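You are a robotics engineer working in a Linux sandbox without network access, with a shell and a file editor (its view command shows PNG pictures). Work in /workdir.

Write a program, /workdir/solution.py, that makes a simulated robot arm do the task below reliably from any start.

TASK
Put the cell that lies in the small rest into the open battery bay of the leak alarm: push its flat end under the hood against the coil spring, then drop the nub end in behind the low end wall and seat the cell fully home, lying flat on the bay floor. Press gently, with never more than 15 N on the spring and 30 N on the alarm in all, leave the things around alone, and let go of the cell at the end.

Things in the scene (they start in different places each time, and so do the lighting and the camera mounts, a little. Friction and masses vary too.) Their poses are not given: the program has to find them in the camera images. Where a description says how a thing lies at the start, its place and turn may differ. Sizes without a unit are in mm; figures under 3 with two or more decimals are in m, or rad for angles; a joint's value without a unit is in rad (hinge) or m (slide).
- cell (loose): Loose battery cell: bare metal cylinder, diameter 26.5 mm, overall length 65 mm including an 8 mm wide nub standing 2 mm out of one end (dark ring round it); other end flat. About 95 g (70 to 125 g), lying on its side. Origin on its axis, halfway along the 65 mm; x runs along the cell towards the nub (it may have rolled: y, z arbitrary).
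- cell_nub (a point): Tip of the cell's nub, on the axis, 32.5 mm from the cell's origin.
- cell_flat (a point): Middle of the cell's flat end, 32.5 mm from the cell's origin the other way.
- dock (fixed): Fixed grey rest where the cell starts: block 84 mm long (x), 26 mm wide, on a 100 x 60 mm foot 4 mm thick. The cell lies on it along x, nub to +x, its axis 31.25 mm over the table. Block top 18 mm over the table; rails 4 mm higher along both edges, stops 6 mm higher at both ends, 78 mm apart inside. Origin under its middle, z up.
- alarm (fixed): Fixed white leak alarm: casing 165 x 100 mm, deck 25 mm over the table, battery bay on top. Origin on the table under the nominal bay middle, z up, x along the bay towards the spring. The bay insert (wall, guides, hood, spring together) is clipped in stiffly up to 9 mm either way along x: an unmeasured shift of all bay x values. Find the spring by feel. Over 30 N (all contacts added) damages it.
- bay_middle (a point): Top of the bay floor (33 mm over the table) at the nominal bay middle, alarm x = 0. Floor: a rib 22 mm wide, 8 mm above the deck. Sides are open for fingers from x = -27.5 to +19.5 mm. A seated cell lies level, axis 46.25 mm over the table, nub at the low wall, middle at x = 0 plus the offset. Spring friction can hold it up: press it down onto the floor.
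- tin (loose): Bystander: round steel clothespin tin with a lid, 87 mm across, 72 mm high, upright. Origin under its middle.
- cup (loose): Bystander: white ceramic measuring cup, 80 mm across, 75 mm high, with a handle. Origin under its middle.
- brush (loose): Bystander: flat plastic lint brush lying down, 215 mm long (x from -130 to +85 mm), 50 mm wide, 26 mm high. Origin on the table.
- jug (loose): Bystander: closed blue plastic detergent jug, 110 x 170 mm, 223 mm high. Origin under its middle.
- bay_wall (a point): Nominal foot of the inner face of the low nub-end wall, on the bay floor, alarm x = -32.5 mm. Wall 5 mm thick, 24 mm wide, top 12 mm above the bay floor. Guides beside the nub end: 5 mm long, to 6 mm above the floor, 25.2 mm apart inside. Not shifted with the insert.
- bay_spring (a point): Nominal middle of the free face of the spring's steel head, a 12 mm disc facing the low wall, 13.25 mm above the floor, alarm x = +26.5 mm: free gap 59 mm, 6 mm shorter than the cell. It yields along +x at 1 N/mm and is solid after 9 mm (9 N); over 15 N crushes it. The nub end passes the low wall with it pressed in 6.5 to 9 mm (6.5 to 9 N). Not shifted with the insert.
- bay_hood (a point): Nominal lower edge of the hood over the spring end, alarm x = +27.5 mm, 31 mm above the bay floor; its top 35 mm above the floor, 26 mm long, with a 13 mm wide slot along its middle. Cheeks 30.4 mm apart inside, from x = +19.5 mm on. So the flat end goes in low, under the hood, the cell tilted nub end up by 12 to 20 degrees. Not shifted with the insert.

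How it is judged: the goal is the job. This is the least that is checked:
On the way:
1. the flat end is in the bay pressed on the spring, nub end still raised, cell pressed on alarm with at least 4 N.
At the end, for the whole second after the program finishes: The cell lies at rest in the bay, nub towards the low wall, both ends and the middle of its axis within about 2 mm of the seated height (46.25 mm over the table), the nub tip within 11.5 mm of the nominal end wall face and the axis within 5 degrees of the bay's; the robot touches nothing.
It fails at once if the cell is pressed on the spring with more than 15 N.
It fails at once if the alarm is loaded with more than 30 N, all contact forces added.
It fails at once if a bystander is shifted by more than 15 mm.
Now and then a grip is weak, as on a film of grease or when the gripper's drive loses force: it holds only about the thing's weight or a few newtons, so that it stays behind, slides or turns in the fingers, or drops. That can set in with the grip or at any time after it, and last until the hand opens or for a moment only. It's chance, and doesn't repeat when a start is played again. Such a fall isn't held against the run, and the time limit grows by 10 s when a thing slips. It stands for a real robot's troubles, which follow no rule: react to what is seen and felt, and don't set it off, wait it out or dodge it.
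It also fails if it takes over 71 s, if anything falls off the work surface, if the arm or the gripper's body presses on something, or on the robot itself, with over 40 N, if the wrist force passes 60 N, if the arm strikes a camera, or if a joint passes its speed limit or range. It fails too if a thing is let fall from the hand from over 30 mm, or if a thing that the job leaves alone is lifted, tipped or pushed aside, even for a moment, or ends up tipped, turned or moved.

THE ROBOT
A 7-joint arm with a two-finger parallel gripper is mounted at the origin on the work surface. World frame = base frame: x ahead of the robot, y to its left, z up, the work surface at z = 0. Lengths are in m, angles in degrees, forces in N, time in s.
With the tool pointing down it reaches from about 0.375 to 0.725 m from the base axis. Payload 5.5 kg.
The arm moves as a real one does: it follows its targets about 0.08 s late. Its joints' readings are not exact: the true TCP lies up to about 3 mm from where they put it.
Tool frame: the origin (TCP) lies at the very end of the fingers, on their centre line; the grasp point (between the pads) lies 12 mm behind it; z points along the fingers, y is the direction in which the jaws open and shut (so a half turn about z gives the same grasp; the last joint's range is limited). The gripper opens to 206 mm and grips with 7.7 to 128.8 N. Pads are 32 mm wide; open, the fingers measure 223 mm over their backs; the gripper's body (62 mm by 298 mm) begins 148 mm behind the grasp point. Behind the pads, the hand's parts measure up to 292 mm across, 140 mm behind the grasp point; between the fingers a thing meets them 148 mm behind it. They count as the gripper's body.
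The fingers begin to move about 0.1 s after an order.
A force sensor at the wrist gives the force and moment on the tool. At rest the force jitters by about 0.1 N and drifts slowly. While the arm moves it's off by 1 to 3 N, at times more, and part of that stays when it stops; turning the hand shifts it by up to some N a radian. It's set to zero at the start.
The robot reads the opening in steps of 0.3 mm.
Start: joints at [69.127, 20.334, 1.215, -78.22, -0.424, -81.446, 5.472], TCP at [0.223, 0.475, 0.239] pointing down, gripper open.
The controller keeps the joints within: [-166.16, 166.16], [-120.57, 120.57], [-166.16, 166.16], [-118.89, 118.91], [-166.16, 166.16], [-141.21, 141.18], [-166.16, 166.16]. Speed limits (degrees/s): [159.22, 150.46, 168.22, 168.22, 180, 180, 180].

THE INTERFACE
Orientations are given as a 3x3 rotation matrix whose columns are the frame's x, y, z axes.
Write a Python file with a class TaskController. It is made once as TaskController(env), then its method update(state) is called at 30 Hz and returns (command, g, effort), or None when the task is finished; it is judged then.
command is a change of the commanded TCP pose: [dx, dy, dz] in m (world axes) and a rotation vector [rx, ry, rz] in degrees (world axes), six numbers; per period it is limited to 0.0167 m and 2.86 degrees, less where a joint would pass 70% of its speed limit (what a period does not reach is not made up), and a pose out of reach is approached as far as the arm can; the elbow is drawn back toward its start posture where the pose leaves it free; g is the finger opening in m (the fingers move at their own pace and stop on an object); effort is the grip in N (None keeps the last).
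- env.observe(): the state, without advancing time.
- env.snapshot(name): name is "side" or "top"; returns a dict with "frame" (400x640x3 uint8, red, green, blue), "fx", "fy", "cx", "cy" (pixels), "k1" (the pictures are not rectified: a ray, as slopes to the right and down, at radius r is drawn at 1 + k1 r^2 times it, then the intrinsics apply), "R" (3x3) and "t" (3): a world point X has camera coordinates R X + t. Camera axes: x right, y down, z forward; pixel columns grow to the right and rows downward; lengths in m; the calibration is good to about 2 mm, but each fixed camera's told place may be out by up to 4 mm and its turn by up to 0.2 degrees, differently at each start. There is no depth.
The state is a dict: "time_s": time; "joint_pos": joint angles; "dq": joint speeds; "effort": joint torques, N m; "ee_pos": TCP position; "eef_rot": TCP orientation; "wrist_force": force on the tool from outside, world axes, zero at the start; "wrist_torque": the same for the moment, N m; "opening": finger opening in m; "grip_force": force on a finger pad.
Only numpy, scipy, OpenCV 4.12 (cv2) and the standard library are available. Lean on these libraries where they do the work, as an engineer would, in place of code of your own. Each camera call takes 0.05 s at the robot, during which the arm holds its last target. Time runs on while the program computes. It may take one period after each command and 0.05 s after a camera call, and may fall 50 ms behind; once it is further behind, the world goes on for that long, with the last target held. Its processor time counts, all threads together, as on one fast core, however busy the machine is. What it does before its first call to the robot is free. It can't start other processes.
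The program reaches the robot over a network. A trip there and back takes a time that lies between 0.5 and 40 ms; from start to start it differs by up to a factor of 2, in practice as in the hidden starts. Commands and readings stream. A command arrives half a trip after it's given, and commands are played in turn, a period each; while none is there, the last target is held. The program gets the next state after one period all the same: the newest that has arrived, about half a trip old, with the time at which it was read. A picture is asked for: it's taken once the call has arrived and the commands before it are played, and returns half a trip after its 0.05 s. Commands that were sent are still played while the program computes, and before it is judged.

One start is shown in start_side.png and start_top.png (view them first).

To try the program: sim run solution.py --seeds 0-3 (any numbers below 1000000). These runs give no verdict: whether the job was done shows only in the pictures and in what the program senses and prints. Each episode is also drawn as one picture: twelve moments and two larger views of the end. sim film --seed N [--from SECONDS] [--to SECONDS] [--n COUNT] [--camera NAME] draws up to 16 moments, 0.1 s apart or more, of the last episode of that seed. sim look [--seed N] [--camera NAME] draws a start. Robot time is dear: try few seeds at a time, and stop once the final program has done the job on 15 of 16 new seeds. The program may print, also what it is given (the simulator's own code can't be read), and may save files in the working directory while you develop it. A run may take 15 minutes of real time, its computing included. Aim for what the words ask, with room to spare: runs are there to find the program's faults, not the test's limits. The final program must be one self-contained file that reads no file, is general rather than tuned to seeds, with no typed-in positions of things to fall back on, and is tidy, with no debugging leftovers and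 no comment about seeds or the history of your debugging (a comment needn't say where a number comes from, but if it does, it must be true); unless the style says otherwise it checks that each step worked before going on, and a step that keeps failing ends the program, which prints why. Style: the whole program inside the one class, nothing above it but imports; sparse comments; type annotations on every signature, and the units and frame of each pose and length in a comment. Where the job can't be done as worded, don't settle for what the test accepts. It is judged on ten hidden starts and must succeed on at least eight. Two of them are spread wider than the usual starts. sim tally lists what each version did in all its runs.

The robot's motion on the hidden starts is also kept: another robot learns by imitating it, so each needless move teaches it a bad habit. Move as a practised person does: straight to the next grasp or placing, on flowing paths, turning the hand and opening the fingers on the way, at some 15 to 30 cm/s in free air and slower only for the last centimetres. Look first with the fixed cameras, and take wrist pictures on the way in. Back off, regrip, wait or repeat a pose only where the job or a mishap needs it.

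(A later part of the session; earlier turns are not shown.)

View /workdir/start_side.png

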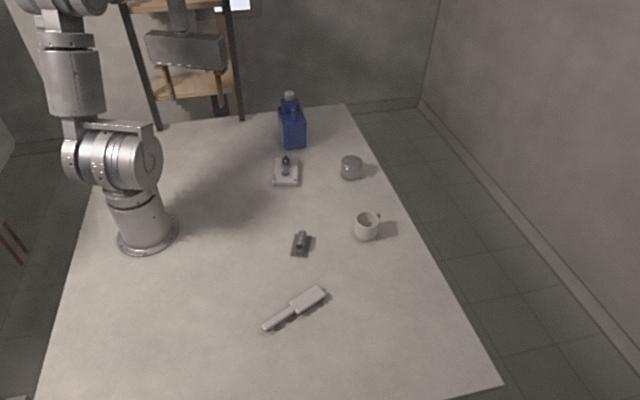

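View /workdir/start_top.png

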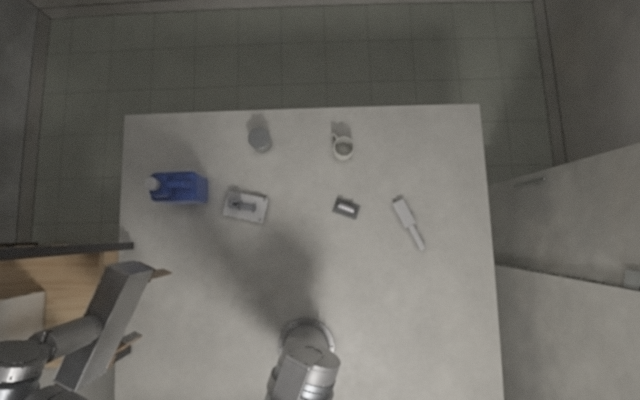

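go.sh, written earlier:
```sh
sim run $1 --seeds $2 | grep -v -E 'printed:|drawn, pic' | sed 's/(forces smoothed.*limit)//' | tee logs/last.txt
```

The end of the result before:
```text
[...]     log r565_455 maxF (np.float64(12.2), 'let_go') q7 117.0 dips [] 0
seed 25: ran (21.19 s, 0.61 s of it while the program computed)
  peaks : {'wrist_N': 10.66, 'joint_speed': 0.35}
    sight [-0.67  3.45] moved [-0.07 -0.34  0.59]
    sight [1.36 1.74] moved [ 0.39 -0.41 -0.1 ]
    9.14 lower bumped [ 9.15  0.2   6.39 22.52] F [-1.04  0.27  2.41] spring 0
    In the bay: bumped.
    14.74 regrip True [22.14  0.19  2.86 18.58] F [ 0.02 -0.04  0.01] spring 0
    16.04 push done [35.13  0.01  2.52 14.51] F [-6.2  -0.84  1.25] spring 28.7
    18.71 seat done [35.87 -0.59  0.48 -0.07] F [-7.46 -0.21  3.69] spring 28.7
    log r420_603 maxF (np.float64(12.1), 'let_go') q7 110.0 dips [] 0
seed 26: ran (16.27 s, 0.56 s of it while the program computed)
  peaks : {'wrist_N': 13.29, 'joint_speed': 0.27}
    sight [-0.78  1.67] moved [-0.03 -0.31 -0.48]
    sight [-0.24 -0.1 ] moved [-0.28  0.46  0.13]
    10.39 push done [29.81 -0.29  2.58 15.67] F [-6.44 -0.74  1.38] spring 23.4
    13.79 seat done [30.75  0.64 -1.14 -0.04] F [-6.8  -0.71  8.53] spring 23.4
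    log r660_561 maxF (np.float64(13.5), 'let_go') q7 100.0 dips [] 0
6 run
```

```bash
cd /workdir; python3 - <<'E'
import pickle,numpy as np
np.set_printoptions(precision=2,suppress=True,linewidth=250)
for n in('r498_635','r420_603','r517_593','r481_608'):
    d=pickle.load(open(f'logs/{n}.pkl','rb')); L=d['log']
    i=[l['tag'] for l in L].index('lower'); c=[l['tag'] for l in L].index('carry')
    print(n,np.array([l['grip_force'] for l in L[c-6:i+25]]).round().astype(int))
    print('  ',np.array([l['opening']*1e3 for l in L[i-2:i+12]]))
    print('  lift',np.array([(l['wrist_force']-l['zero'])@d['cell_rot'] for l in L[c-6:c+16]]).T.round(1),sep='\n')
E
cat > dev/t_firm.py <<'E'
import sys; sys.path.insert(0,'/workdir/dev')
import wrap
class TaskController(wrap.TaskController):
    def alter(s,r): return (r[0],r[1],35.) if s.tag=='lower' else r
E
bash dev/go.sh dev/t_firm.py 25
```

```text
r498_635 [ 0  8  8 35 35 35 35 35 35 35 35 35 35 35 35 35 35 35 35 35 35 35 35 35 35 35 35 35 35 35 35 35 35 35 35 35 35 35 35 35 35 35 35 35 35 35 35 35 35 35 35 35 35 35 35 35 35 35 35 35 35 35 35 35 35 35  8  8  8  8  8  8  8  8  8  8  8  8  8  8  8  8  8
  8  8  8  8  8  8  8]
   [25.99 25.99 25.99 26.33 26.33 26.33 26.33 26.33 26.33 26.33 26.33 26.33 26.33 26.33]
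  lift
[[ 0.2  1.1  0.6  0.9  1.2  0.9  1.2  1.   0.8  0.9  0.8  0.5 -0.2 -0.3  0.   0.3  0.3 -0.7 -0.  -0.7  0.5  0.9]
 [-0.  -4.1 -0.7 -3.3 -1.8 -1.5 -1.8 -2.4 -3.  -2.7 -0.7  0.5 -1.9 -1.6  0.   1.3  1.   1.4  1.   0.   0.9  0.8]
 [-0.   2.1  5.6  1.3 -1.2 -1.8 -2.  -1.7 -1.8 -2.1 -2.6 -2.1 -2.3 -3.1 -3.8 -4.  -3.7 -3.1 -3.  -2.  -1.3 -0.6]]
r420_603 [ 2  9  8 35 35 35 35 35 35 35 35 35 35 35 35 35 35 35 35 35 35 35 35 35 35 35 35 35 35 35 35 35 35 35 35 35 35 35 35 35 35 35 35 35 35 35 35 35 35 35 35 35 35 35 35 35 35 35 35 35 35 35 35 35 35 35 35 35 35  8  8  8  8  8  8  8  7  8  8  8  8  8  8
  8  8  8  8  8  8  8  8  8  8]
   [25.99 25.99 25.99 26.33 26.33 26.33 26.33 26.33 26.33 26.33 26.33 26.33 26.33 26.33]
  lift
[[-0.2 -0.4  0.3 -0.2 -0.3  0.  -0.  -0.1 -0.3 -0.3  0.4  2.2  1.3 -0.8 -0.5  1.   0.7 -0.4 -1.9 -2.3 -1.7 -2.2]
 [ 5.7  5.5  1.9  5.4  4.1  4.7  4.3  4.3  3.8  2.8  2.5  4.6  2.9 -0.7 -0.6  0.2  1.1  1.8  2.2  1.6  2.   1.5]
 [ 1.2  2.1  0.8  0.  -0.7 -1.1 -1.4 -1.3 -1.4 -2.8 -2.7 -5.2 -4.6 -2.5 -3.1 -3.4 -2.7 -2.2 -1.5 -1.6 -1.3 -0.9]]
r517_593 [ 0  9  8 35 35 35 35 35 35 35 35 35 35 35 35 35 35 35 35 35 35 35 35 35 35 35 35 35 35 35 35 35 35 35 35 35 35 35 35 35 35 35 35 35 35 35 35 35 35 35 35 35 35 35 35 35 35 35 35 35 35 35 35 35 35 35 35 35 35  8  8  8  8  8  8  8  8  8  8  8  8  8  8
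  8  8  8  8  8  8  8  8  8  8]
   [25.99 25.99 25.99 26.33 26.33 26.33 26.33 26.33 26.33 26.33 26.33 26.33 26.33 26.33]
  lift
[[-0.2  0.6 -0.5 -0.   0.2 -0.2 -0.  -0.3 -0.6 -0.2 -0.4 -0.7  0.5 -0.   0.3 -0.4 -1.9 -2.  -2.5 -2.6 -2.6 -2.7]
 [ 0.3  3.7  0.1  2.2  0.5  0.3  1.1  1.1  0.7  0.8  1.6  3.8 -0.4 -0.6  0.6  1.4  1.   0.8  0.3 -0.7 -0.6  0.1]
 [-0.   5.   6.3  3.  -1.6 -1.4 -2.5 -2.  -2.  -1.8 -3.  -5.1 -1.8 -3.2 -3.6 -4.1 -3.6 -3.1 -3.3 -2.3 -1.8 -1.2]]
r481_608 [ 1  8  8 35 35 35 35 35 35 35 35 35 35 35 35 35 35 35 35 35 35 35 35 35 35 35 35 35 35 35 35 35 35 35 35 35 35 35 35 35 35 35 35 35 35 35 35 35 35 35 35 35 35 35 35 35 35 35 35 35 35 35 35 35 35 35 35 35 35 35 35 35 35 35  8  8  8  8  8  8  8  8  8
  8  8  8  8  8  8  8  8  8  8  8  8  8  8  8]
   [25.99 25.99 25.99 26.33 26.33 26.33 26.33 26.33 26.33 26.33 26.33 26.33 26.33 26.33]
  lift
[[ 0.1  0.6 -0.2 -0.   0.1 -0.2 -0.3 -0.6 -0.7 -0.7 -0.1  0.2 -0.3 -0.5 -0.4 -0.  -0.4 -1.6 -2.6 -3.5 -3.4 -3. ]
 [-0.9 -4.4 -1.  -4.3 -3.7 -4.  -4.7 -4.9 -4.9 -3.9 -1.6  0.5 -1.9 -1.8 -0.4  0.8  1.3  1.4  0.2 -0.7 -1.3 -0.5]
 [ 0.6  2.7  1.4 -0.9 -2.1 -2.6 -2.6 -2.1 -1.3 -0.9 -3.2 -1.9 -2.4 -2.9 -3.2 -3.8 -3.7 -3.3 -2.8 -2.8 -1.6  0.6]]
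seed 25: ran (16.39 s, 0.51 s of it while the program computed)
  peaks : {'wrist_N': 10.48, 'joint_speed': 0.35}
    sight [-0.65  3.23] moved [-0.07 -0.33  0.59]
    sight [1.49 1.76] moved [ 0.24 -0.91 -0.03]
    11.14 push done [32.78 -0.    2.37 14.69] F [-6.29 -0.1   0.76] spring 26.3
    13.91 seat done [33.1  -0.53  0.09 -0.02] F [-6.54  0.1   5.83] spring 26.3
    log r420_603 maxF (np.float64(11.4), 'let_go') q7 110.0 dips [] 0
1 run
```

```bash
cd /workdir; PYTHONPATH=dev python3 - <<'E'
from ed import *
rep("35.0, 8.0","22.0, 8.0")
rep('''        """Swoop down in front of the cheeks, gripping softly so that an early touch only turns the cell."""
        self.effort = self.SOFT
''','''        """Swoop down in front of the cheeks. An early touch means that the cell has sagged in the fingers."""
''')
rep("        self.effort, place = self.GRIP, self.place\n        wedged","        place = self.place\n        wedged")
save()
E
bash dev/go.sh dev/wrap.py 17; bash dev/go.sh dev/wrap.py 22; bash dev/go.sh dev/wrap.py 25
```

```text
seed 17: ran (16.98 s, 0.59 s of it while the program computed)
  peaks : {'wrist_N': 11.55, 'joint_speed': 0.38}
    sight [-2.21 -1.36] moved [0.09 0.25 0.76]
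    sight [-0.53 -4.22] moved [ 0.05  0.53 -0.1 ]
    11.56 push done [35.93 -0.07  2.32 13.69] F [-6.26 -0.62  0.16] spring 29.4
    14.49 seat done [37.07 -0.48 -0.34 -0.07] F [-6.8   0.12  7.39] spring 29.4
    log r505_566 maxF (np.float64(12.0), 'let_go') q7 125.0 dips [] 0
1 run
seed 22: ran (15.38 s, 0.53 s of it while the program computed)
  peaks : {'wrist_N': 9.03, 'joint_speed': 0.39}
    sight [-2.07  0.81] moved [-0.34 -1.11 -0.44]
    sight [-1.83  0.25] moved [ 0.09  0.38 -0.59]
    10.03 push done [31.92 -0.49  3.69 14.59] F [-6.58  0.11  0.47] spring 25.6
    12.90 seat done [32.54  0.2   0.15 -0.04] F [-6.39 -0.03  5.4 ] spring 25.6
    log r498_635 maxF (np.float64(9.3), 'let_go') q7 109.0 dips [] 0
1 run
seed 25: ran (16.42 s, 0.57 s of it while the program computed)
  peaks : {'wrist_N': 10.88, 'joint_speed': 0.35}
    sight [-0.64  3.13] moved [-0.07 -0.34  0.6 ]
    sight [1.28 1.66] moved [ 0.4  -0.41 -0.1 ]
    11.14 push done [32.56 -0.02  2.37 14.81] F [-6.19 -0.13  0.46] spring 26.2
    13.94 seat done [33.01 -0.41  0.08 -0.03] F [-7.04  0.29  6.68] spring 26.2
    log r420_603 maxF (np.float64(12.0), 'let_go') q7 110.0 dips [] 0
1 run
```

```bash
cd /workdir; PYTHONPATH=dev python3 - <<'E'
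from ed import *
rep("place[2] += 0.03 * max(0.0, force[2] - 6) - 0.03 * (place[3] < 4)","""place[2] += 0.03 * max(0.0, force[2] - 6)
            place[2] -= 0.04 * (force[2] < 3 and place[2] > np.interp(place[3], (0, 6), (1.5, self.GAP)))""")
rep("""            if force[2] > 5 and place[3] < 8:
                self.effort = self.SOFT
""","""            if (force[2] > 5 and place[3] < 8) or not firm:
                self.effort = max(self.eased, self.effort - 3)
""")
rep("""        self.effort, place = self.SOFT, self.place
        rest,""","""        place = self.place
        rest,""")
rep("Press down with a soft grip, in which the cell can turn until both ends lie on the floor.","Press down, easing the grip so that the cell can turn until both ends lie on the floor.")
rep('''                return "done" if gap < 4 else "slipped"
            if gap < -4.5:
                break
''','''                if gap < 4 and force[0] < -3:
                    return "done"
                break
            if gap < -4.5:
                break
            if gap < 1.3 or down > 2.5 or self.effort < self.GRIP:
                self.effort = max(self.eased, self.effort - 3)
''')
rep('''else 0.07
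            yield from self.steer_to_place()
''','''else 0.07
            yield from self.steer_to_place()
        self.eased = min(self.GRIP, self.eased + 5)
''')
rep("self.opening, self.effort = 0.206, self.GRIP","self.opening, self.effort, self.eased = 0.206, self.GRIP, self.SOFT  # m, N, N")
rep("""        self.effort, tilted = self.SOFT, self.place[3] > 10.5
""","""        tilted = self.place[3] > 10.5
""")
rep("""        pos, rot = self.hand_for(cell, self.cell_rot)
        for _""","""        pos, rot = self.hand_for(cell, self.cell_rot)
        self.opening = 0.042
        for _""")
save()
E
cat > dev/kin.py <<'E'
import pickle,glob,numpy as np
from scipy.optimize import least_squares
np.set_printoptions(precision=3,suppress=True,linewidth=200)
P=[];Z=[];Q=[]
for f in glob.glob('logs/r*.pkl'):
    d=pickle.load(open(f,'rb')); L=d['log']; q=np.array([l['joint_pos'] for l in L])
    print(f[5:-4],'r dock %.2f bay %.2f'%(np.hypot(*d['cell'][:2]),np.hypot(*d['bay'][:2])),'q4',q[:,3].min().round(),q[:,3].max().round(),L[q[:,3].argmin()]['tag'],'q6',q[:,5].min().round(),q[:,5].max().round())
    for l in L[::10]: P.append(l['ee_pos']);Z.append(l['eef_rot'][:,2]);Q.append(l['joint_pos'])
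P,Z,Q=map(np.array,(P,Z,Q))
def f(p): w=P-p[0]*Z-[0,0,p[1]]; return np.linalg.norm(w,axis=1)-np.sqrt(p[2]+p[3]*np.cos(np.radians(Q[:,3])+p[4]))
r=least_squares(f,[.4,.4,.3,.3,0]); p=r.x; print(p,r.fun.std(),'dmin',np.sqrt(p[2]+p[3]*np.cos(np.radians(-118.9)+p[4])),'dmax',np.sqrt(p[2]+p[3]))
E
python3 dev/kin.py
```

```text
r565_455 r dock 0.57 bay 0.47 q4 -107.0 -78.0 push q6 -81.0 -39.0
r451_557 r dock 0.53 bay 0.59 q4 -96.0 -74.0 seat q6 -85.0 -47.0
r637_502 r dock 0.64 bay 0.57 q4 -93.0 -64.0 push q6 -85.0 -51.0
r522_424 r dock 0.58 bay 0.51 q4 -101.0 -78.0 carry q6 -81.0 -40.0
r592_588 r dock 0.62 bay 0.62 q4 -93.0 -67.0 pick q6 -81.0 -47.0
r420_603 r dock 0.45 bay 0.60 q4 -97.0 -75.0 carry q6 -83.0 -58.0
r571_600 r dock 0.60 bay 0.62 q4 -85.0 -71.0 pick q6 -81.0 -60.0
r505_566 r dock 0.55 bay 0.59 q4 -90.0 -70.0 seat q6 -86.0 -53.0
r557_438 r dock 0.59 bay 0.50 q4 -109.0 -67.0 seat q6 -86.0 -42.0
r623_541 r dock 0.64 bay 0.56 q4 -96.0 -43.0 pick q6 -96.0 -39.0
r472_588 r dock 0.50 bay 0.63 q4 -103.0 -69.0 carry q6 -81.0 -47.0
r565_408 r dock 0.58 bay 0.50 q4 -103.0 -67.0 seat q6 -86.0 -48.0
r498_635 r dock 0.50 bay 0.64 q4 -99.0 -61.0 carry q6 -81.0 -52.0
r465_465 r dock 0.47 bay 0.50 q4 -102.0 -78.0 lower q6 -85.0 -46.0
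r522_544 r dock 0.53 bay 0.59 q4 -101.0 -67.0 carry q6 -81.0 -46.0
r459_449 r dock 0.52 bay 0.47 q4 -113.0 -78.0 seat q6 -81.0 -38.0
r481_608 r dock 0.53 bay 0.63 q4 -94.0 -65.0 pick q6 -81.0 -51.0
r554_638 r dock 0.62 bay 0.65 q4 -89.0 -65.0 carry q6 -81.0 -50.0
r517_593 r dock 0.55 bay 0.60 q4 -97.0 -73.0 carry q6 -81.0 -48.0
r562_424 r dock 0.57 bay 0.45 q4 -107.0 -73.0 close q6 -85.0 -48.0
r526_599 r dock 0.54 bay 0.61 q4 -94.0 -73.0 carry q6 -81.0 -50.0
r558_582 r dock 0.60 bay 0.64 q4 -79.0 -58.0 carry q6 -88.0 -59.0
r646_575 r dock 0.67 bay 0.58 q4 -94.0 -60.0 seat q6 -81.0 -49.0
r660_561 r dock 0.67 bay 0.58 q4 -89.0 -70.0 pick q6 -81.0 -58.0
r531_625 r dock 0.57 bay 0.63 q4 -91.0 -57.0 carry q6 -85.0 -53.0
r656_659 r dock 0.70 bay 0.68 q4 -78.0 -34.0 pick q6 -99.0 -69.0
[0.465 0.3   0.351 0.361 0.001] 0.01025142399520134 dmin 0.42014495100587723 dmax 0.8438872542700996
```

```bash
cd /workdir; cat > dev/kin2.py <<'E'
import pickle,glob,numpy as np
from scipy.optimize import least_squares
np.set_printoptions(precision=3,suppress=True,linewidth=200)
P=[];Z=[];Q=[]
for f in glob.glob('logs/r*.pkl'):
    for l in pickle.load(open(f,'rb'))['log'][::6]: P.append(l['ee_pos']);Z.append(l['eef_rot'][:,2]);Q.append(l['joint_pos'])
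P,Z,Q=map(np.array,(P,Z,Q)); a=np.arctan2(P[:,1],P[:,0]); zt=-Z[:,0]*np.sin(a)+Z[:,1]*np.cos(a)
def span(p): return np.linalg.norm(P-p[0]*Z-[0,0,p[1]],axis=1)+p[2]*zt
def f(p): return span(p)-np.sqrt(p[3]+p[4]*np.cos(np.radians(Q[:,3])))
r=least_squares(f,[.4,.4,0,.3,.3]); p=r.x; print(p,r.fun.std(),np.abs(r.fun).max())
for q in(-118.9,-113,-100,-45,-34,-25,0): print(q,np.sqrt(p[3]+p[4]*np.cos(np.radians(q))))
for r_ in(.375,.725): print(r_,np.hypot(r_,.05+p[0]-p[1]))
for lo,hi in((-120,-108),(-50,0)): m=(Q[:,3]>lo)&(Q[:,3]<hi); print(r.fun[m].mean(),r.fun[m].std(),m.sum())
E
python3 dev/kin2.py
```

```text
[0.477 0.302 0.043 0.359 0.365] 0.008486764269878905 0.0391968484536217
-118.9 0.426969117141416
-113 0.4648431881911627
-100 0.5434184122134493
-45 0.7853247248522792
-34 0.813162678870951
-25 0.8303211982196661
0 0.850662240435527
0.375 0.437407315703151
0.725 0.7591608260643037
-0.00024081699578446748 0.001637771311962526 25
-0.0032925915433490564 0.003403153697867706 35
```

```bash
cd /workdir; PYTHONPATH=dev python3 - <<'E'
from ed import *
rep("    LEAN = 13.0  # degrees between the fingers and the cell's upright\n","    LEANS = (13, 10, 16, 7, 4, 19, 1)  # degrees between the fingers and the cell's upright, best first\n")
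rep("-self.LEAN)","-self.lean)")
cut("    def pick(","        self.opening = 0.048\n        yield from self.glide(self.over(pos + [0, 0, 0.045]",'''    def choose_grip(self) -> None:
        """Pick the hand's half turn and lean so that the last joint and the elbow stay in range at both ends."""
        def wrist_turn(facing: float) -> float:
            angles = np.array([self.wrist_angle(self.pos, self.rot[:, 0]),
                               self.wrist_angle(self.cell_seen, facing * self.cell_rot[:, 0]),
                               self.wrist_angle(self.bay_seen, facing * self.bay_rot[:, 0])])
            return np.abs(np.diff(angles)).sum() + 100 * max(0.0, np.abs(angles[1:]).max() - np.radians(150))

        def elbow_strain(lean: float) -> float:
            self.lean = lean
            self.plan_grip(depth)
            cells = [(self.cell_seen + [0, 0, up], self.cell_rot) for up in (0, 0.045)]
            cells += [self.cell_in_bay(place) for place in (self.HOVER, np.array([34, 0, 0, 0]))]
            # Shoulder to wrist (m), by a rough model of the arm fitted to its joint readings.
            spans = np.array([np.linalg.norm(pos - 0.477 * rot[:, 2] - [0, 0, 0.302])
                              for pos, rot in (self.hand_for(*cell) for cell in cells)])
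            return max(0.0, 0.468 - spans.min(), spans.max() - 0.81)

        depth = min(0.009, self.cell_seen[2] - 0.0075)
        self.facing = min((1.0, -1.0), key=wrist_turn)
        self.lean = min(self.LEANS, key=elbow_strain)
        self.plan_grip(depth)

    def pick(self, level: float) -> Generator:
        """Go to the cell at the height level (world, m) and grip it; returns whether it is in the fingers."""
        self.choose_grip()
        pos, rot = self.hand_for(self.cell_seen - self.offset, self.cell_rot)
''')
rep("self.cell_in_bay(np.array([-4, 0, 36, 24.0]))","self.cell_in_bay(self.HOVER)")
rep("    TRIM =","    HOVER = np.array([-4, 0, 36, 24.0])  # place over the bay: x, y, gap (bay frame, mm), tilt (degrees)\n    TRIM =")
save()
E
sed -i "s/print('log',n,/print('log',n,'lean',s.lean,'q4',min(l['joint_pos'][3] for l in s.log).round(),/" dev/wrap.py
bash dev/go.sh dev/t_rev.py 13; bash dev/go.sh dev/t_side.py 15; bash dev/go.sh dev/t_level.py 27; bash dev/go.sh dev/t_push.py 28; bash dev/go.sh dev/t_drop.py 29-30
```

```text
seed 13: ran (26.25 s, 0.53 s of it while the program computed)
  peaks : {'wrist_N': 20.25, 'joint_speed': 0.45}
    sight [-3.12 -0.89] moved [ 0.48 -0.39 -0.21]
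    sight [-2.53 -1.06] moved [-0.3   0.39 -0.24]
    The cell is the wrong way round.
    sight [-3.27  0.11] moved [-0.25 -0.22  0.05]
    sight [-2.7  0.4] moved [-0.4   0.06 -0.37]
    20.79 push done [28.75 -0.42  2.63 16.03] F [-6.52 -0.55  0.66] spring 22.4
    23.76 seat done [29.79  0.71 -0.38 -0.06] F [-8.61 -2.08  5.85] spring 22.4
    log r623_541 lean 13 q4 -96.0 maxF (np.float64(11.4), 'let_go') q7 100.0 dips [5.07] 2
1 run
seed 15: ran (18.54 s, 0.63 s of it while the program computed)
  peaks : {'wrist_N': 11.65, 'joint_speed': 0.32}
    sight [-2.41 -2.67] moved [0.25 0.3  0.53]
    sight [-0.44 -4.39] moved [-0.05 -0.12  0.21]
    10.12 push blocked [18.83 -0.01  2.49 19.35] F [-4.7   0.81  0.87] spring 15.5
    In the bay: blocked.
    11.05 sidestep True [11.72  2.56  2.18 21.12] F [-0.17 -0.03  0.1 ] spring 15.5
    13.08 push done [33.17  4.15  2.29 14.27] F [-6.13 -0.6   1.31] spring 26.8
    16.05 seat done [33.57  4.02 -0.33 -0.03] F [-7.31  1.13  9.06] spring 26.8
    log r459_449 lean 7 q4 -110.0 maxF (np.float64(14.2), 'let_go') q7 97.0 dips [] 0
1 run
seed 27: ran (16.91 s, 0.49 s of it while the program computed)
  peaks : {'wrist_N': 14.85, 'joint_speed': 0.31}
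    sight [-1.56 -3.31] moved [-0.38 -0.46 -0.37]
    sight [-3.4  -3.16] moved [-0.17 -1.16 -0.32]
    9.79 push done [30.65 -0.03  2.48 15.31] F [-6.3   0.24  0.56] spring 24.3
    WEAK 10.7583
    10.99 level slipped [31.83 -0.02  2.3   5.5 ] F [-3.81  0.77  0.67] spring 24.3
    In the bay: slipped.
    12.59 regrip True [29.78 -0.07  2.2   4.72] F [-0.1  -0.14  3.98] spring 24.3
    12.93 push done [32.55  0.13  2.22  4.42] F [-5.82 -0.78 -1.55] spring 25.9
    14.43 seat done [33.5   0.16  2.48 -0.08] F [-4.98 -1.76 11.21] spring 25.9
    log r484_689 lean 10 q4 -107.0 maxF (np.float64(16.7), 'level') q7 89.0 dips [10.93] 2
1 run
seed 28: ran (22.19 s, 0.5 s of it while the program computed)
  peaks : {'wrist_N': 10.45, 'joint_speed': 0.62}
    sight [-0.77 -3.6 ] moved [-0.4  -0.05  0.34]
    sight [-1.07 -7.43] moved [0.96 0.47 0.82]
    WEAK 10.4
    10.87 push slipped [31.6   0.27  2.27 15.27] F [-3.93  0.41  0.67] spring 27.3
    In the bay: slipped.
    14.87 regrip True [23.22  1.49  2.69 18.56] F [ 0.07 -0.02  0.04] spring 27.3
    16.00 push done [33.2   0.51  2.52 15.15] F [-6.59 -0.16  0.34] spring 26.7
    19.70 seat done [33.74  0.6   0.46 -0.09] F [-8.79 -0.22  5.56] spring 26.7
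    log r592_646 lean 13 q4 -83.0 maxF (np.float64(13.5), 'let_go') q7 146.0 dips [10.57] 33
1 run
seed 29: ran (43.53 s, 1.07 s of it while the program computed)
  peaks : {'wrist_N': 11.92, 'joint_speed': 0.38}
    sight [-1.78 -1.93] moved [0.09 0.28 0.69]
    WEAK 6.7417
    7.34 carry False [-248.23  -99.5    75.68    7.3 ] F [3.68 2.   0.85] spring 0
    The cell is not in the fingers.
    spot [ 400. -188.]
    spot [ 400. -188.]
    sight [-1.15 -2.59] moved [0.06 0.41 0.44]
    16.90 pick False [-344.77  -66.39  -19.59    0.2 ] F [0.59 0.12 3.91] spring 0
    The cell is not in the fingers.
    spot [ 392. -184.]
    spot [ 392. -184.]
    sight [-0.93 -1.1 ] moved [0.17 0.44 0.29]
    sight [ 1.02 -4.35] moved [-0.42  0.32 -0.29]
    30.38 lower bumped [-2.72 -2.24 30.02 23.67] F [-0.01  3.94  0.88] spring 0
    In the bay: bumped.
    37.27 regrip True [18.32 -0.69  2.74 18.48] F [ 0.32  0.14 -0.17] spring 0
    38.61 push done [31.26 -0.93  2.32 14.33] F [-6.32 -0.53  0.41] spring 24.9
    41.04 seat done [33.36 -1.96  0.91 -0.2 ] F [-6.36  0.22  4.68] spring 24.9
    log r473_405 lean 7 q4 -112.0 maxF (np.float64(11.6), 'let_go') q7 146.0 dips [6.24] 31
seed 30: ran (25.59 s, 0.9 s of it while the program computed)
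  peaks : {'wrist_N': 14.4, 'joint_speed': 0.28}
    sight [-0.75 -5.22] moved [0.01 0.55 0.39]
    WEAK 6.5667
    7.17 carry False [-84.9  -20.98  72.03  14.33] F [ 4.28  1.87 -0.39] spring 0
    The cell is not in the fingers.
    spot [356.  -8.]
    spot [356.  -8.]
    sight [-0.56 -6.64] moved [ 0.01  0.21 -0.  ]
    sight [-0.91 -8.12] moved [-0.79 -0.18 -0.26]
    20.18 push done [33.77  0.08  2.35 14.43] F [-6.22  0.02  0.93] spring 27.3
    23.11 seat done [34.65 -0.81  0.12 -0.05] F [-7.41  1.34  9.99] spring 27.3
    log r507_456 lean 1 q4 -118.0 maxF (np.float64(16.8), 'let_go') q7 86.0 dips [] 0
2 run
```

```bash
cd /workdir; python3 dev/show.py push r484_689 r592_646; python3 dev/ends.py r623_541 r459_449 r484_689 r592_646 r473_405 r507_456; python3 - <<'E'
import pickle,numpy as np,cv2,sys
sys.path.insert(0,'dev')
from vis import project
np.set_printoptions(precision=1,suppress=True,linewidth=200)
d=pickle.load(open('logs/r592_646.pkl','rb')); l=max(d['log'],key=lambda l:np.abs(l['dq']).max()); print(l['time_s'],l['tag'],l['dq'],l['joint_pos'],np.degrees(np.arctan2(d['cell_rot'][1,0],d['cell_rot'][0,0])),d['cell']*1e3,d['bay']*1e3,np.degrees(np.arctan2(d['bay_rot'][1,0],d['bay_rot'][0,0])))
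for l in d['log'][:200:10]: print(round(l['time_s'],1),l['joint_pos'])
d=pickle.load(open('logs/r473_405.pkl','rb')); r=[]; print(d['cell'],d['bay'])
for cams,xy in d['looks'][1::2]:
    for c in cams: r.append(cv2.resize(cv2.getRectSubPix(c['frame'],(50,50),tuple(np.round(project(c,np.r_[xy,.02]))+.5)),(400,400),interpolation=cv2.INTER_CUBIC))
for c,R,p,*_ in d['snaps'][1:4]+d['snaps'][:1]: r.append(cv2.resize(cv2.getRectSubPix(c['frame'],(60,60),tuple(np.round(project(c,p))+.5)),(400,400),interpolation=cv2.INTER_CUBIC))
cv2.imwrite('pics/ends.png',np.vstack([cv2.imread('pics/ends.png'),np.hstack(r[:4])[...,::-1],np.hstack(r[4:])[...,::-1]]))
for l in d['log']:
    if 16.4<l['time_s']<17 or 29.9<l['time_s']<30.6: print(round(l['time_s'],2),l['ee_pos']*1e3,l['wrist_force']-l['zero'],round(l['opening']*1e3,1))
E
```

View /workdir/pics/plot.png

View /workdir/pics/ends.png

```text
6.9083 carry [ 50.5   5.9 -16.9   5.9 -10.9   0.3 111.2] [ 12.3  37.8  -6.3 -69.6   4.4 -72.8  85.7] 144.59595581278361 [ 592.7 -170.7   31.2] [646.8 226.7  33. ] 63.39868179714643
0.0 [ 69.1  20.4   1.2 -78.3  -0.4 -81.4   5.5]
0.9 [ 68.2  20.    0.5 -78.8  -0.2 -81.4   5. ]
1.3 [ 61.1  17.9  -4.  -82.1   1.2 -81.3   1.6]
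1.6 [ 52.6  17.8  -8.2 -82.5   2.6 -82.2   1. ]
1.9 [ 42.4  20.1 -11.9 -80.6   4.4 -84.2   2.9]
2.3 [ 30.2  24.2 -14.3 -76.6   6.6 -86.6   5.8]
2.6 [ 16.8  29.9 -14.8 -70.7   8.9 -89.    9.2]
3.0 [  3.6  37.1 -13.  -62.6  10.1 -91.4  13. ]
3.3 [ -7.6  45.6  -8.9 -53.    9.9 -93.2  16.4]
3.6 [-13.4  52.4  -4.9 -48.5   8.  -91.4  18.2]
4.0 [-13.8  53.   -2.5 -50.1   6.3 -89.3  18.9]
4.3 [-14.8  52.5  -0.6 -50.7   4.9 -89.   19.6]
4.7 [-15.3  53.2   0.9 -53.    3.9 -85.7  20. ]
5.0 [-15.9  54.1   2.2 -54.3   2.8 -83.8  20.4]
5.3 [-16.4  53.6   3.5 -54.8   1.9 -83.7  20.9]
5.7 [-16.9  53.3   4.6 -55.2   1.1 -83.6  21.4]
6.0 [-17.2  51.9   5.8 -54.5   0.4 -86.2  22.4]
6.3 [-12.5  44.6   4.6 -57.5   2.8 -86.2  34.7]
6.7 [  0.4  38.4  -1.7 -67.8   5.4 -76.2  60.8]
7.0 [ 17.1  38.9  -7.8 -68.2   3.3 -73.   96.7]
[ 0.5 -0.3  0. ] [0.4 0.2 0. ]
16.43 [ 395.6 -184.    52.5] [-0.2  0.8  0.2] 47.9
16.47 [ 395.8 -184.2   52.7] [0.  1.3 0.7] 47.9
16.5 [ 396.1 -184.7   52.7] [-0.2  0.7  1. ] 46.2
16.53 [ 396.4 -185.3   52.4] [-0.   0.3  1.2] 44.1
16.57 [ 396.8 -185.7   51.6] [-0.2  0.3  1.1] 43.1
16.6 [ 397.3 -185.8   50.5] [0.2 0.1 0.6] 42.4
16.63 [ 397.9 -185.6   49.1] [0.1 0.5 1.8] 42.4
16.67 [ 398.3 -185.5   47.2] [0.1 0.2 1.6] 42.1
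16.7 [ 398.4 -185.4   44.7] [0.  0.4 1.7] 42.1
16.73 [ 398.2 -185.4   41.4] [0.4 0.1 1.1] 42.1
16.77 [ 397.5 -185.4   37.6] [ 0.3 -0.2  1.4] 42.1
16.8 [ 396.7 -185.3   33.5] [-0.   0.2  0.6] 42.1
16.83 [ 395.7 -185.3   29.2] [0.7 0.5 0.2] 42.1
16.87 [ 394.7 -185.2   25. ] [0.2 0.9 0.6] 42.1
16.9 [ 393.8 -185.1   21.1] [-0.2  0.3  7.2] 42.1
16.93 [ 393.3 -184.9   17.5] [-0.3 -0.2 -1.4] 42.1
16.97 [ 392.3 -184.2   15.1] [ 0.3 -1.2 -5.3] 42.1
29.94 [400.  174.6  91.4] [ 0.5 -0.  -0.7] 26.0
29.98 [400.1 174.8  91.3] [ 0.8  0.  -0.5] 26.0
30.01 [400.1 175.   91.3] [ 0.5  0.1 -0.7] 26.0
30.04 [400.3 175.   91.3] [ 0.1 -0.1 -0.9] 26.0
30.07 [400.4 175.   91.2] [ 0.1 -0.  -0.4] 26.0
30.11 [400.5 175.1  91.1] [-0.1  0.1  0.4] 26.0
30.14 [400.5 175.2  90.9] [-0.2 -0.1  0.6] 26.0
30.18 [400.5 175.4  90.5] [-0.8 -0.1  0.7] 26.0
30.21 [400.5 175.6  90. ] [-1.2 -0.1  1.1] 26.0
30.24 [400.4 175.8  89.3] [-1.7  0.3  1. ] 26.0
30.27 [400.3 175.9  88.6] [-2.   0.7  1.1] 26.0
30.31 [400.3 176.   87.7] [-2.7  0.7  0.8] 26.0
30.34 [400.2 176.1  86.8] [-3.4  0.9  0.9] 26.0
30.38 [400.3 176.2  85.7] [-4.2  0.9  0.8] 26.0
30.41 [400.3 176.3  84.6] [-5.3 -1.7  2.9] 26.0
30.44 [400.  176.1  83.3] [-4.5 -5.7  5.2] 26.0
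30.48 [399.6 175.7  82. ] [-2.  -7.7  4.3] 26.0
30.51 [399.1 175.3  80.9] [-0.1 -7.5  2.9] 26.0
30.54 [398.8 175.1  80.2] [-0.2 -7.   2.7] 26.0
30.57 [398.7 175.   79.8] [-0.6 -7.6  3.3] 26.0
```

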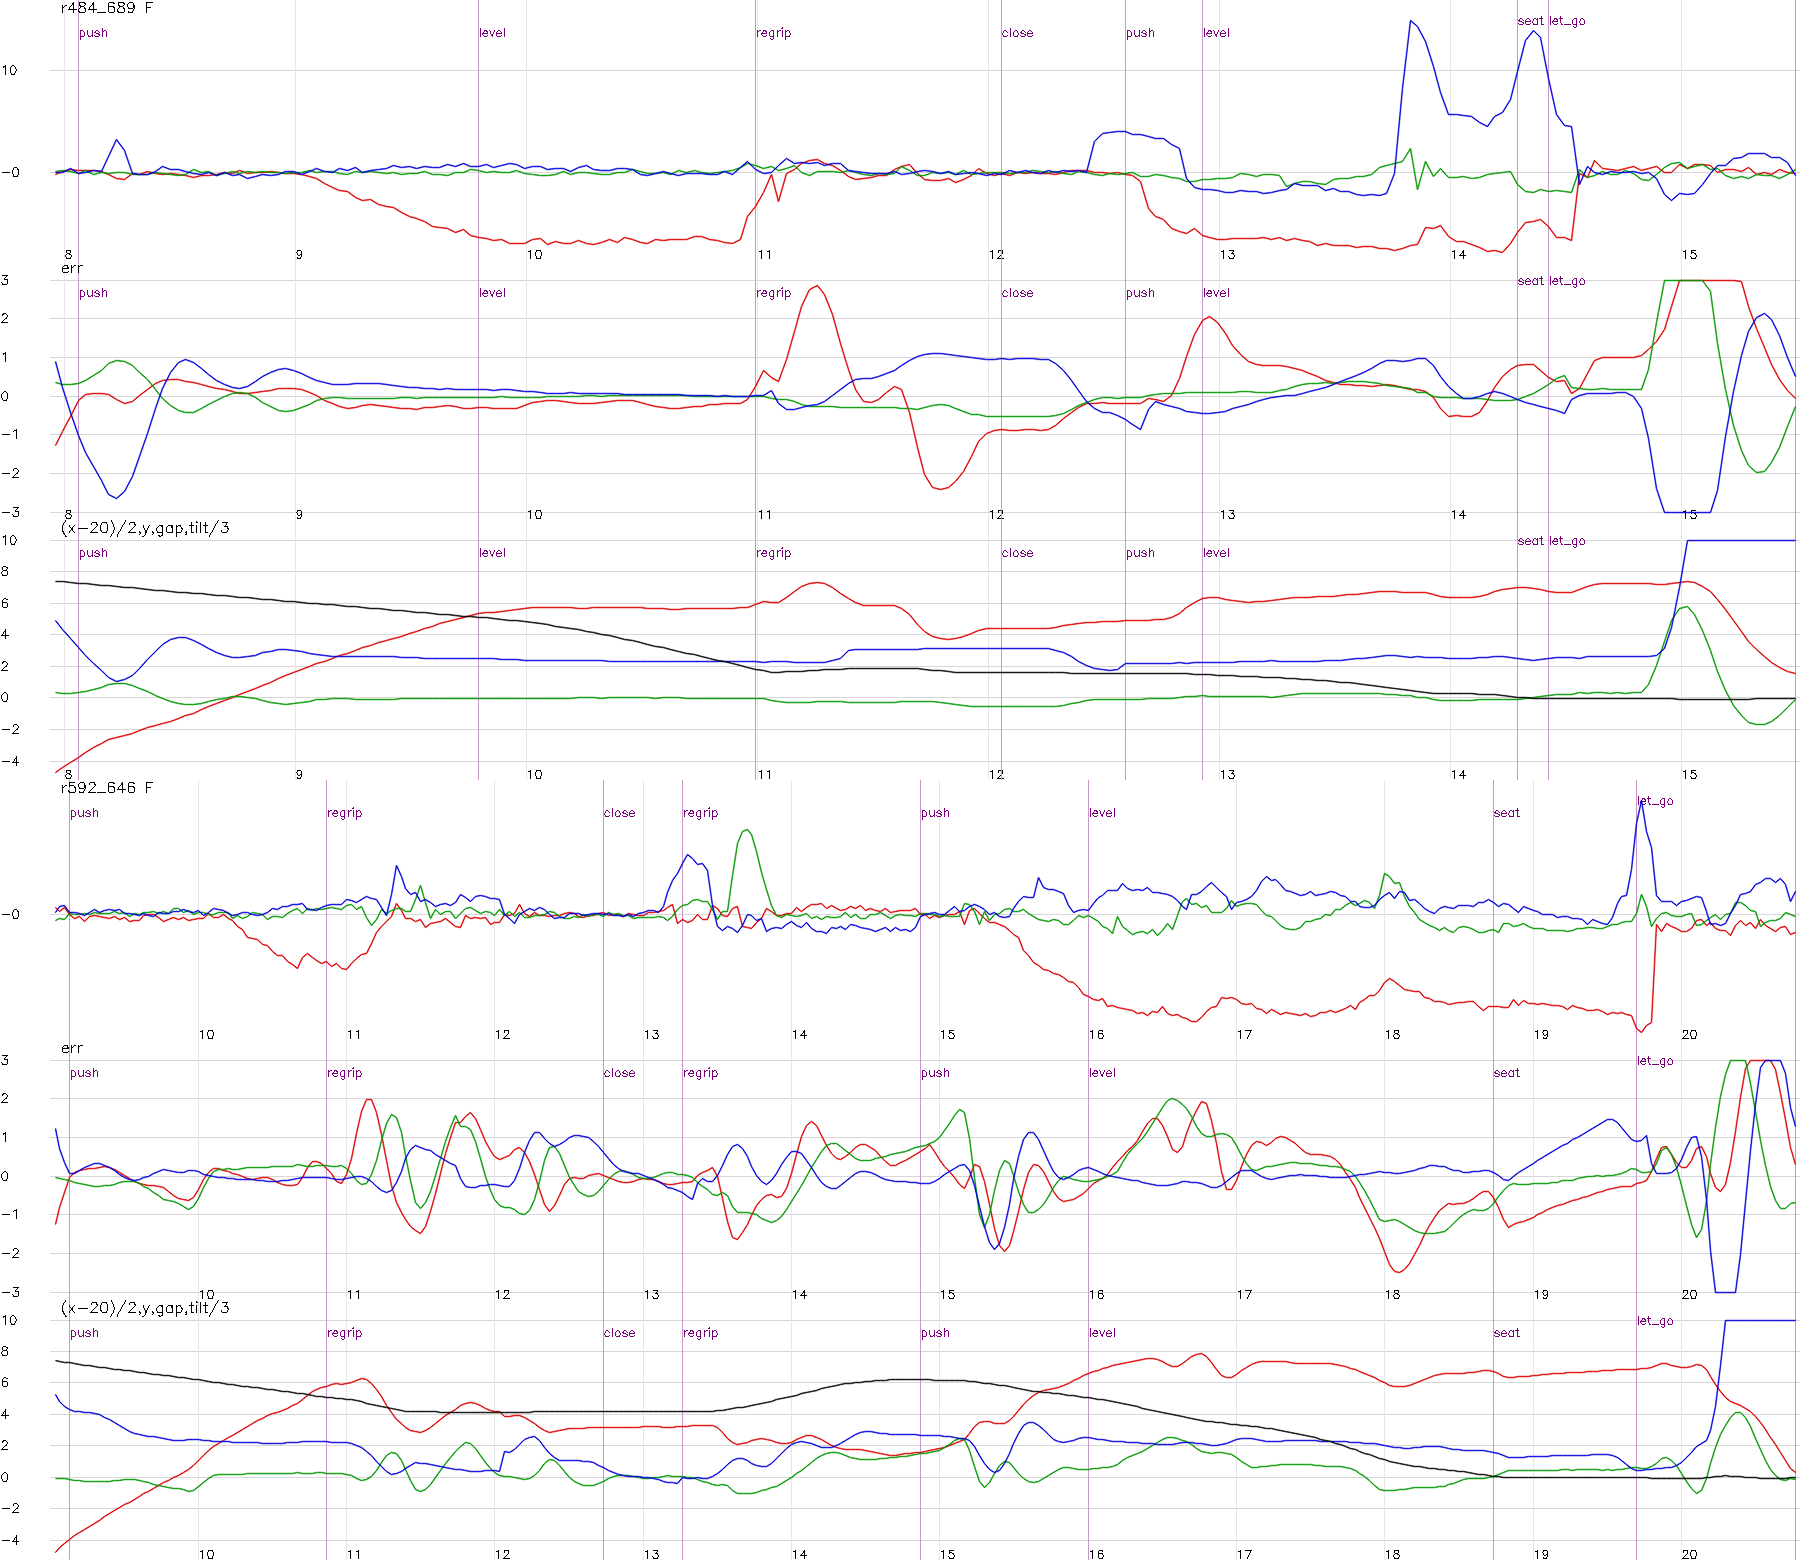

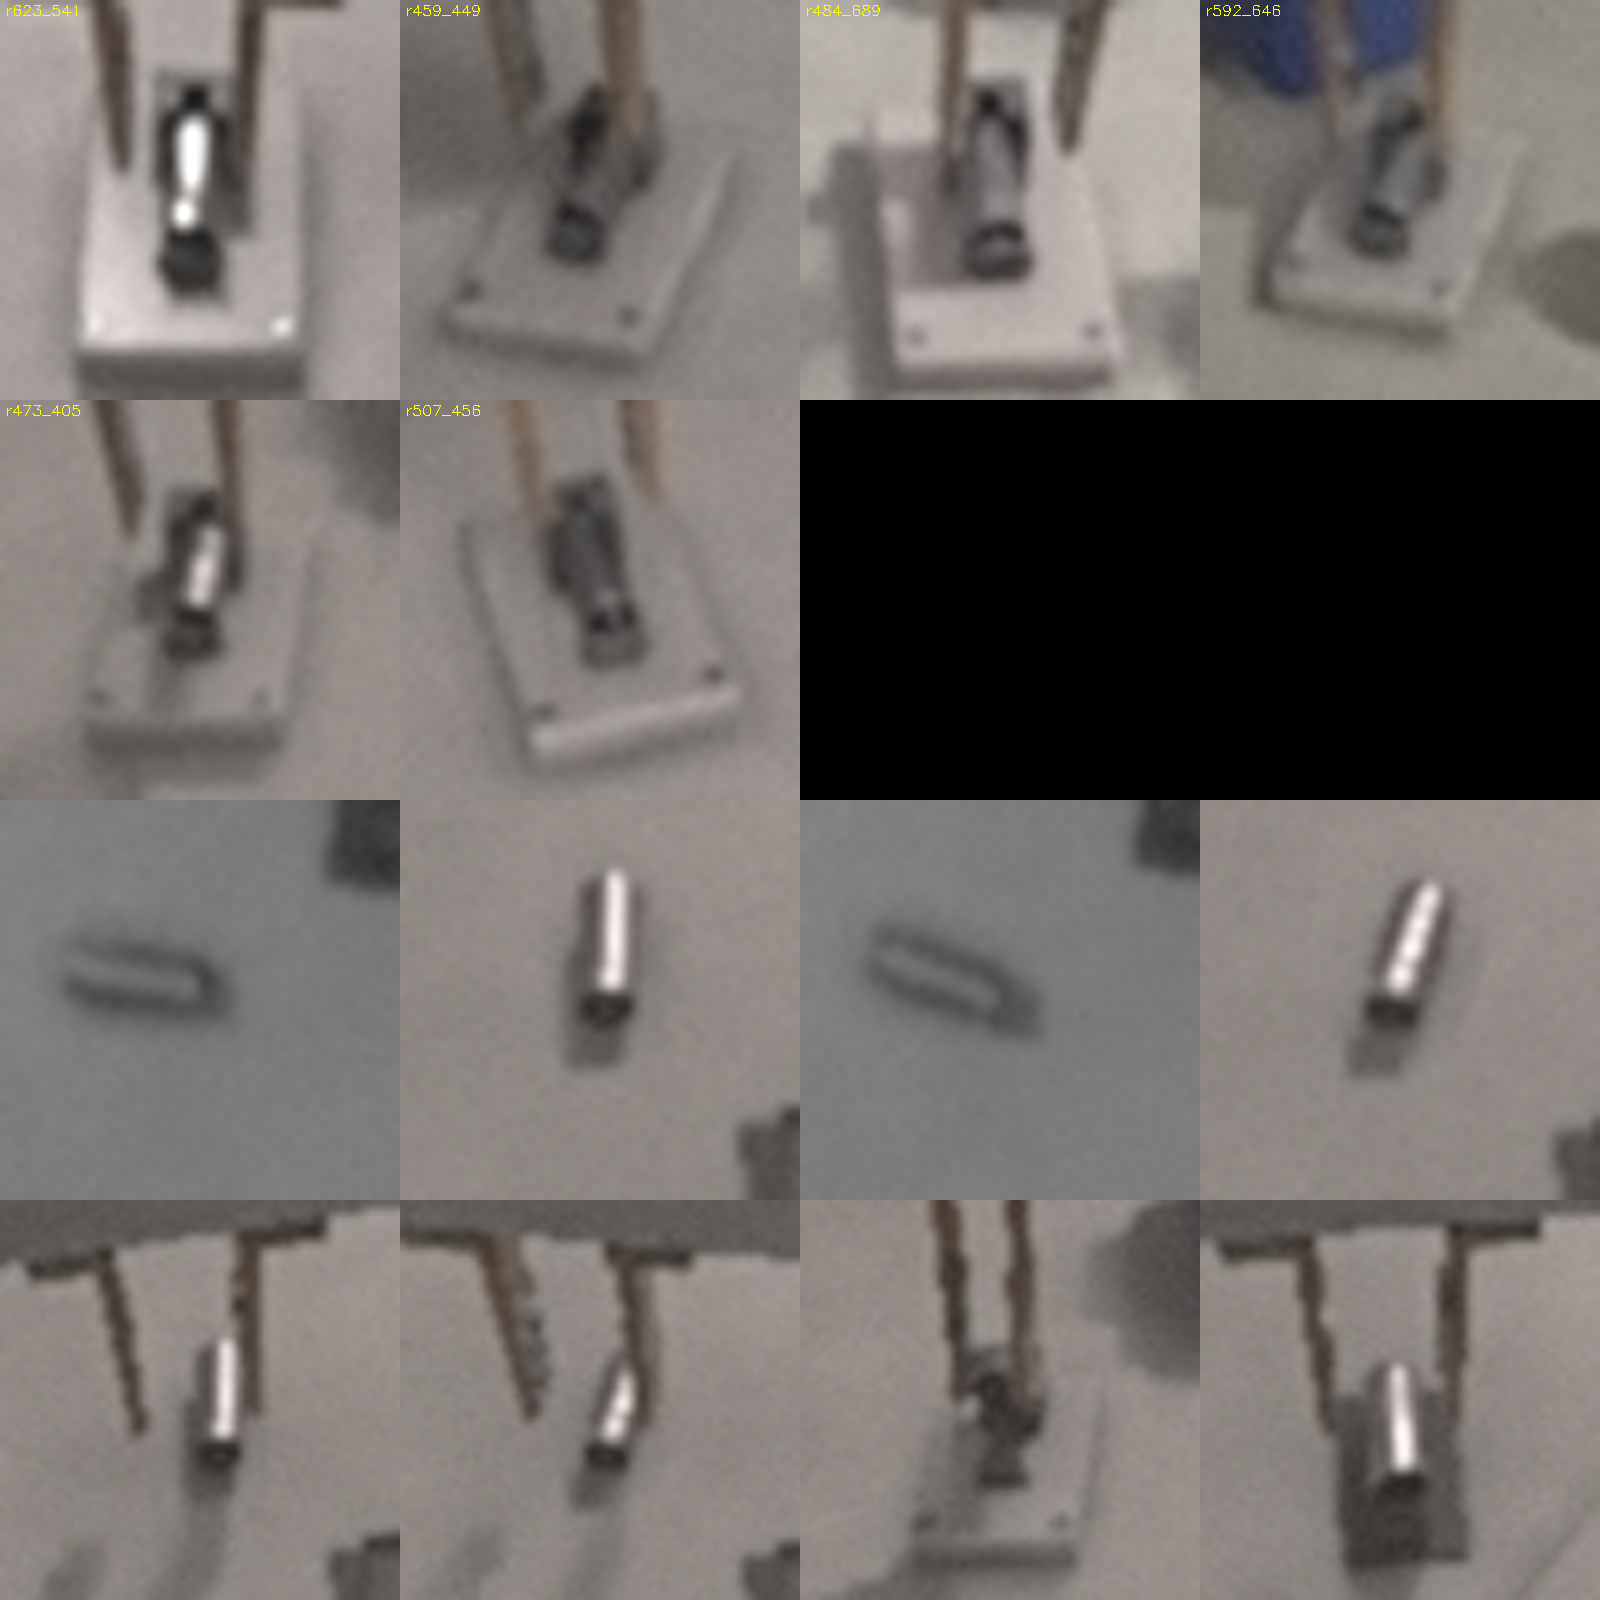

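```bash
cd /workdir; export OMP_NUM_THREADS=1 OPENBLAS_NUM_THREADS=1; PYTHONPATH=dev python3 - <<'E'
from ed import *
rep("[[13, 0, 4, 21.5], [12, 0, -3, -4]","[[13, 0, 5.3, 21.5], [12, 0, -3.6, -3.8]")
rep("np.clip(gap - place[2], -0.1, 0.15)","np.clip(gap - place[2], -0.12, 0.15)")
rep("""                      angle / 48 / (turning[1] - turning[0]), 0.2)""","""                      np.degrees(max(np.hypot(yaw, np.linalg.norm(lean)) / 48, abs(wrist) / 58)) / np.ptp(turning), 0.2)""")
rep("""        angle = np.degrees(np.hypot(yaw, np.linalg.norm(lean)))\n""","")
rep("""        yaw = (self.wrist_angle(guide[0], start[:, 0]) - self.wrist_angle(guide[-1], rot[:, 0])
               + self.wrist_angle(guide[-1], guide[0]))
""","""        wrist = self.wrist_angle(guide[-1], rot[:, 0]) - self.wrist_angle(guide[0], start[:, 0])
        yaw = self.wrist_angle(guide[-1], guide[0]) - wrist
""")
rep("""        command = np.r_[pos - self.sent_pos, Rotation.from_matrix(rot @ self.sent_rot.T).as_rotvec(degrees=True)]
        self.sent_pos, self.sent_rot = pos, rot
        return command, self.opening, self.effort
""","""        move, swing = pos - self.sent_pos, Rotation.from_matrix(rot @ self.sent_rot.T).as_rotvec(degrees=True)
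        move, swing = move / max(1.0, np.linalg.norm(move) / 0.014), swing / max(1.0, np.linalg.norm(swing) / 2.8)
        self.sent_pos = self.sent_pos + move
        self.sent_rot = Rotation.from_rotvec(swing, degrees=True).as_matrix() @ self.sent_rot
        return np.r_[move, swing], self.opening, self.effort
""")
rep("""< 0.0005:
                break
""","""< 0.0005:
                break
        pos, rot = self.state["ee_pos"], self.state["eef_rot"]
        if np.linalg.norm(pos - self.pos) > 0.008 or Rotation.from_matrix(rot @ self.rot.T).magnitude() > 0.03:
            # The controller has cut some commands short, so count anew from where the arm is.
            self.sent_pos, self.sent_rot, self.trim = pos, rot, np.zeros(6)
            yield from self.wait(0.8)
""")
rep("""        rest, top = np.clip""","""        push = -self.felt(self.bay_rot, 5)[0]
        rest, top = np.clip""")
rep("if gap < 4 and force[0] < -3:","if gap < 4 and push > 4.8:")
rep("""            if gap < 1.3 or down""","""            if down < 2.5:
                push = -self.felt(self.bay_rot, 3)[0]
            if gap < 1.3 or down""")
save()
E
cat > dev/loose.py <<'E'
import sys,time; sys.path.insert(0,'/workdir')
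from solution import *
import pickle
T=TaskController(None); rows=[]; np.set_printoptions(precision=1,suppress=True)
for n in('r554_638','r473_405','r507_456'):
    d=pickle.load(open(f'logs/{n}.pkl','rb')); a,k=d['fits']
    T.top,T.side,T.bay_seen,T.bay_rot,T.cell_rot=d['top'],d['side'],d['bay'],d['bay_rot'],d['cell_rot']; T.light=a[6:]; T.apart=(a[2:4]-a[:2]+k[2:4]-k[:2])/2
    for cams,xy in d['looks'][1::2]:
        t=time.time(); T.fit_loose_cell(cams,xy); print(n,xy*1e3,T.cell_seen*1e3,np.degrees(np.arctan2(*T.cell_rot[1::-1,0])),a[6:],k[6:],T.apart,time.time()-t); r=[]
        for j,c in enumerate(cams):
            u=np.round(T.project(c,np.r_[xy,.02]))+.5; im=cv2.resize(cv2.getRectSubPix(c['frame'],(40,40),tuple(u)),(400,400),interpolation=cv2.INTER_CUBIC)
            P=T.cell_part(0,T.cell_seen*1e3-np.r_[T.apart,0]*(j==0),T.cell_rot).vertices
            cv2.polylines(im,[cv2.convexHull(np.int32((T.project(c,P)-u)*10+200))],True,(0,255,0)); r.append(im)
        rows.append(np.vstack(r))
cv2.imwrite('pics/ends.png',np.hstack(rows)[...,::-1])
E
python3 dev/loose.py
```

View /workdir/pics/ends.png

```text
r554_638 [616. 108.] [615.4 129.9  13.2] 81.82459826933939 [ 0.9 -0.1] [0.6 0.4] [-0.   4.9] 0.36954641342163086
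r473_405 [ 400. -188.] [ 393.9 -181.1   13.2] 90.54420188964788 [-0.6 -0.5] [-0.5 -0.9] [-0.8 -2.2] 0.4204823970794678
r473_405 [ 392. -184.] [ 391.3 -174.5   13.2] 70.94787704382703 [-0.6 -0.5] [-0.5 -0.9] [-0.8 -2.2] 0.42299509048461914
r507_456 [356.  -8.] [353.7 -19.2  13.2] 56.233883323998825 [-0.2  0.8] [-0.2  0.7] [ 2.7 -5.2] 0.4200608730316162
```

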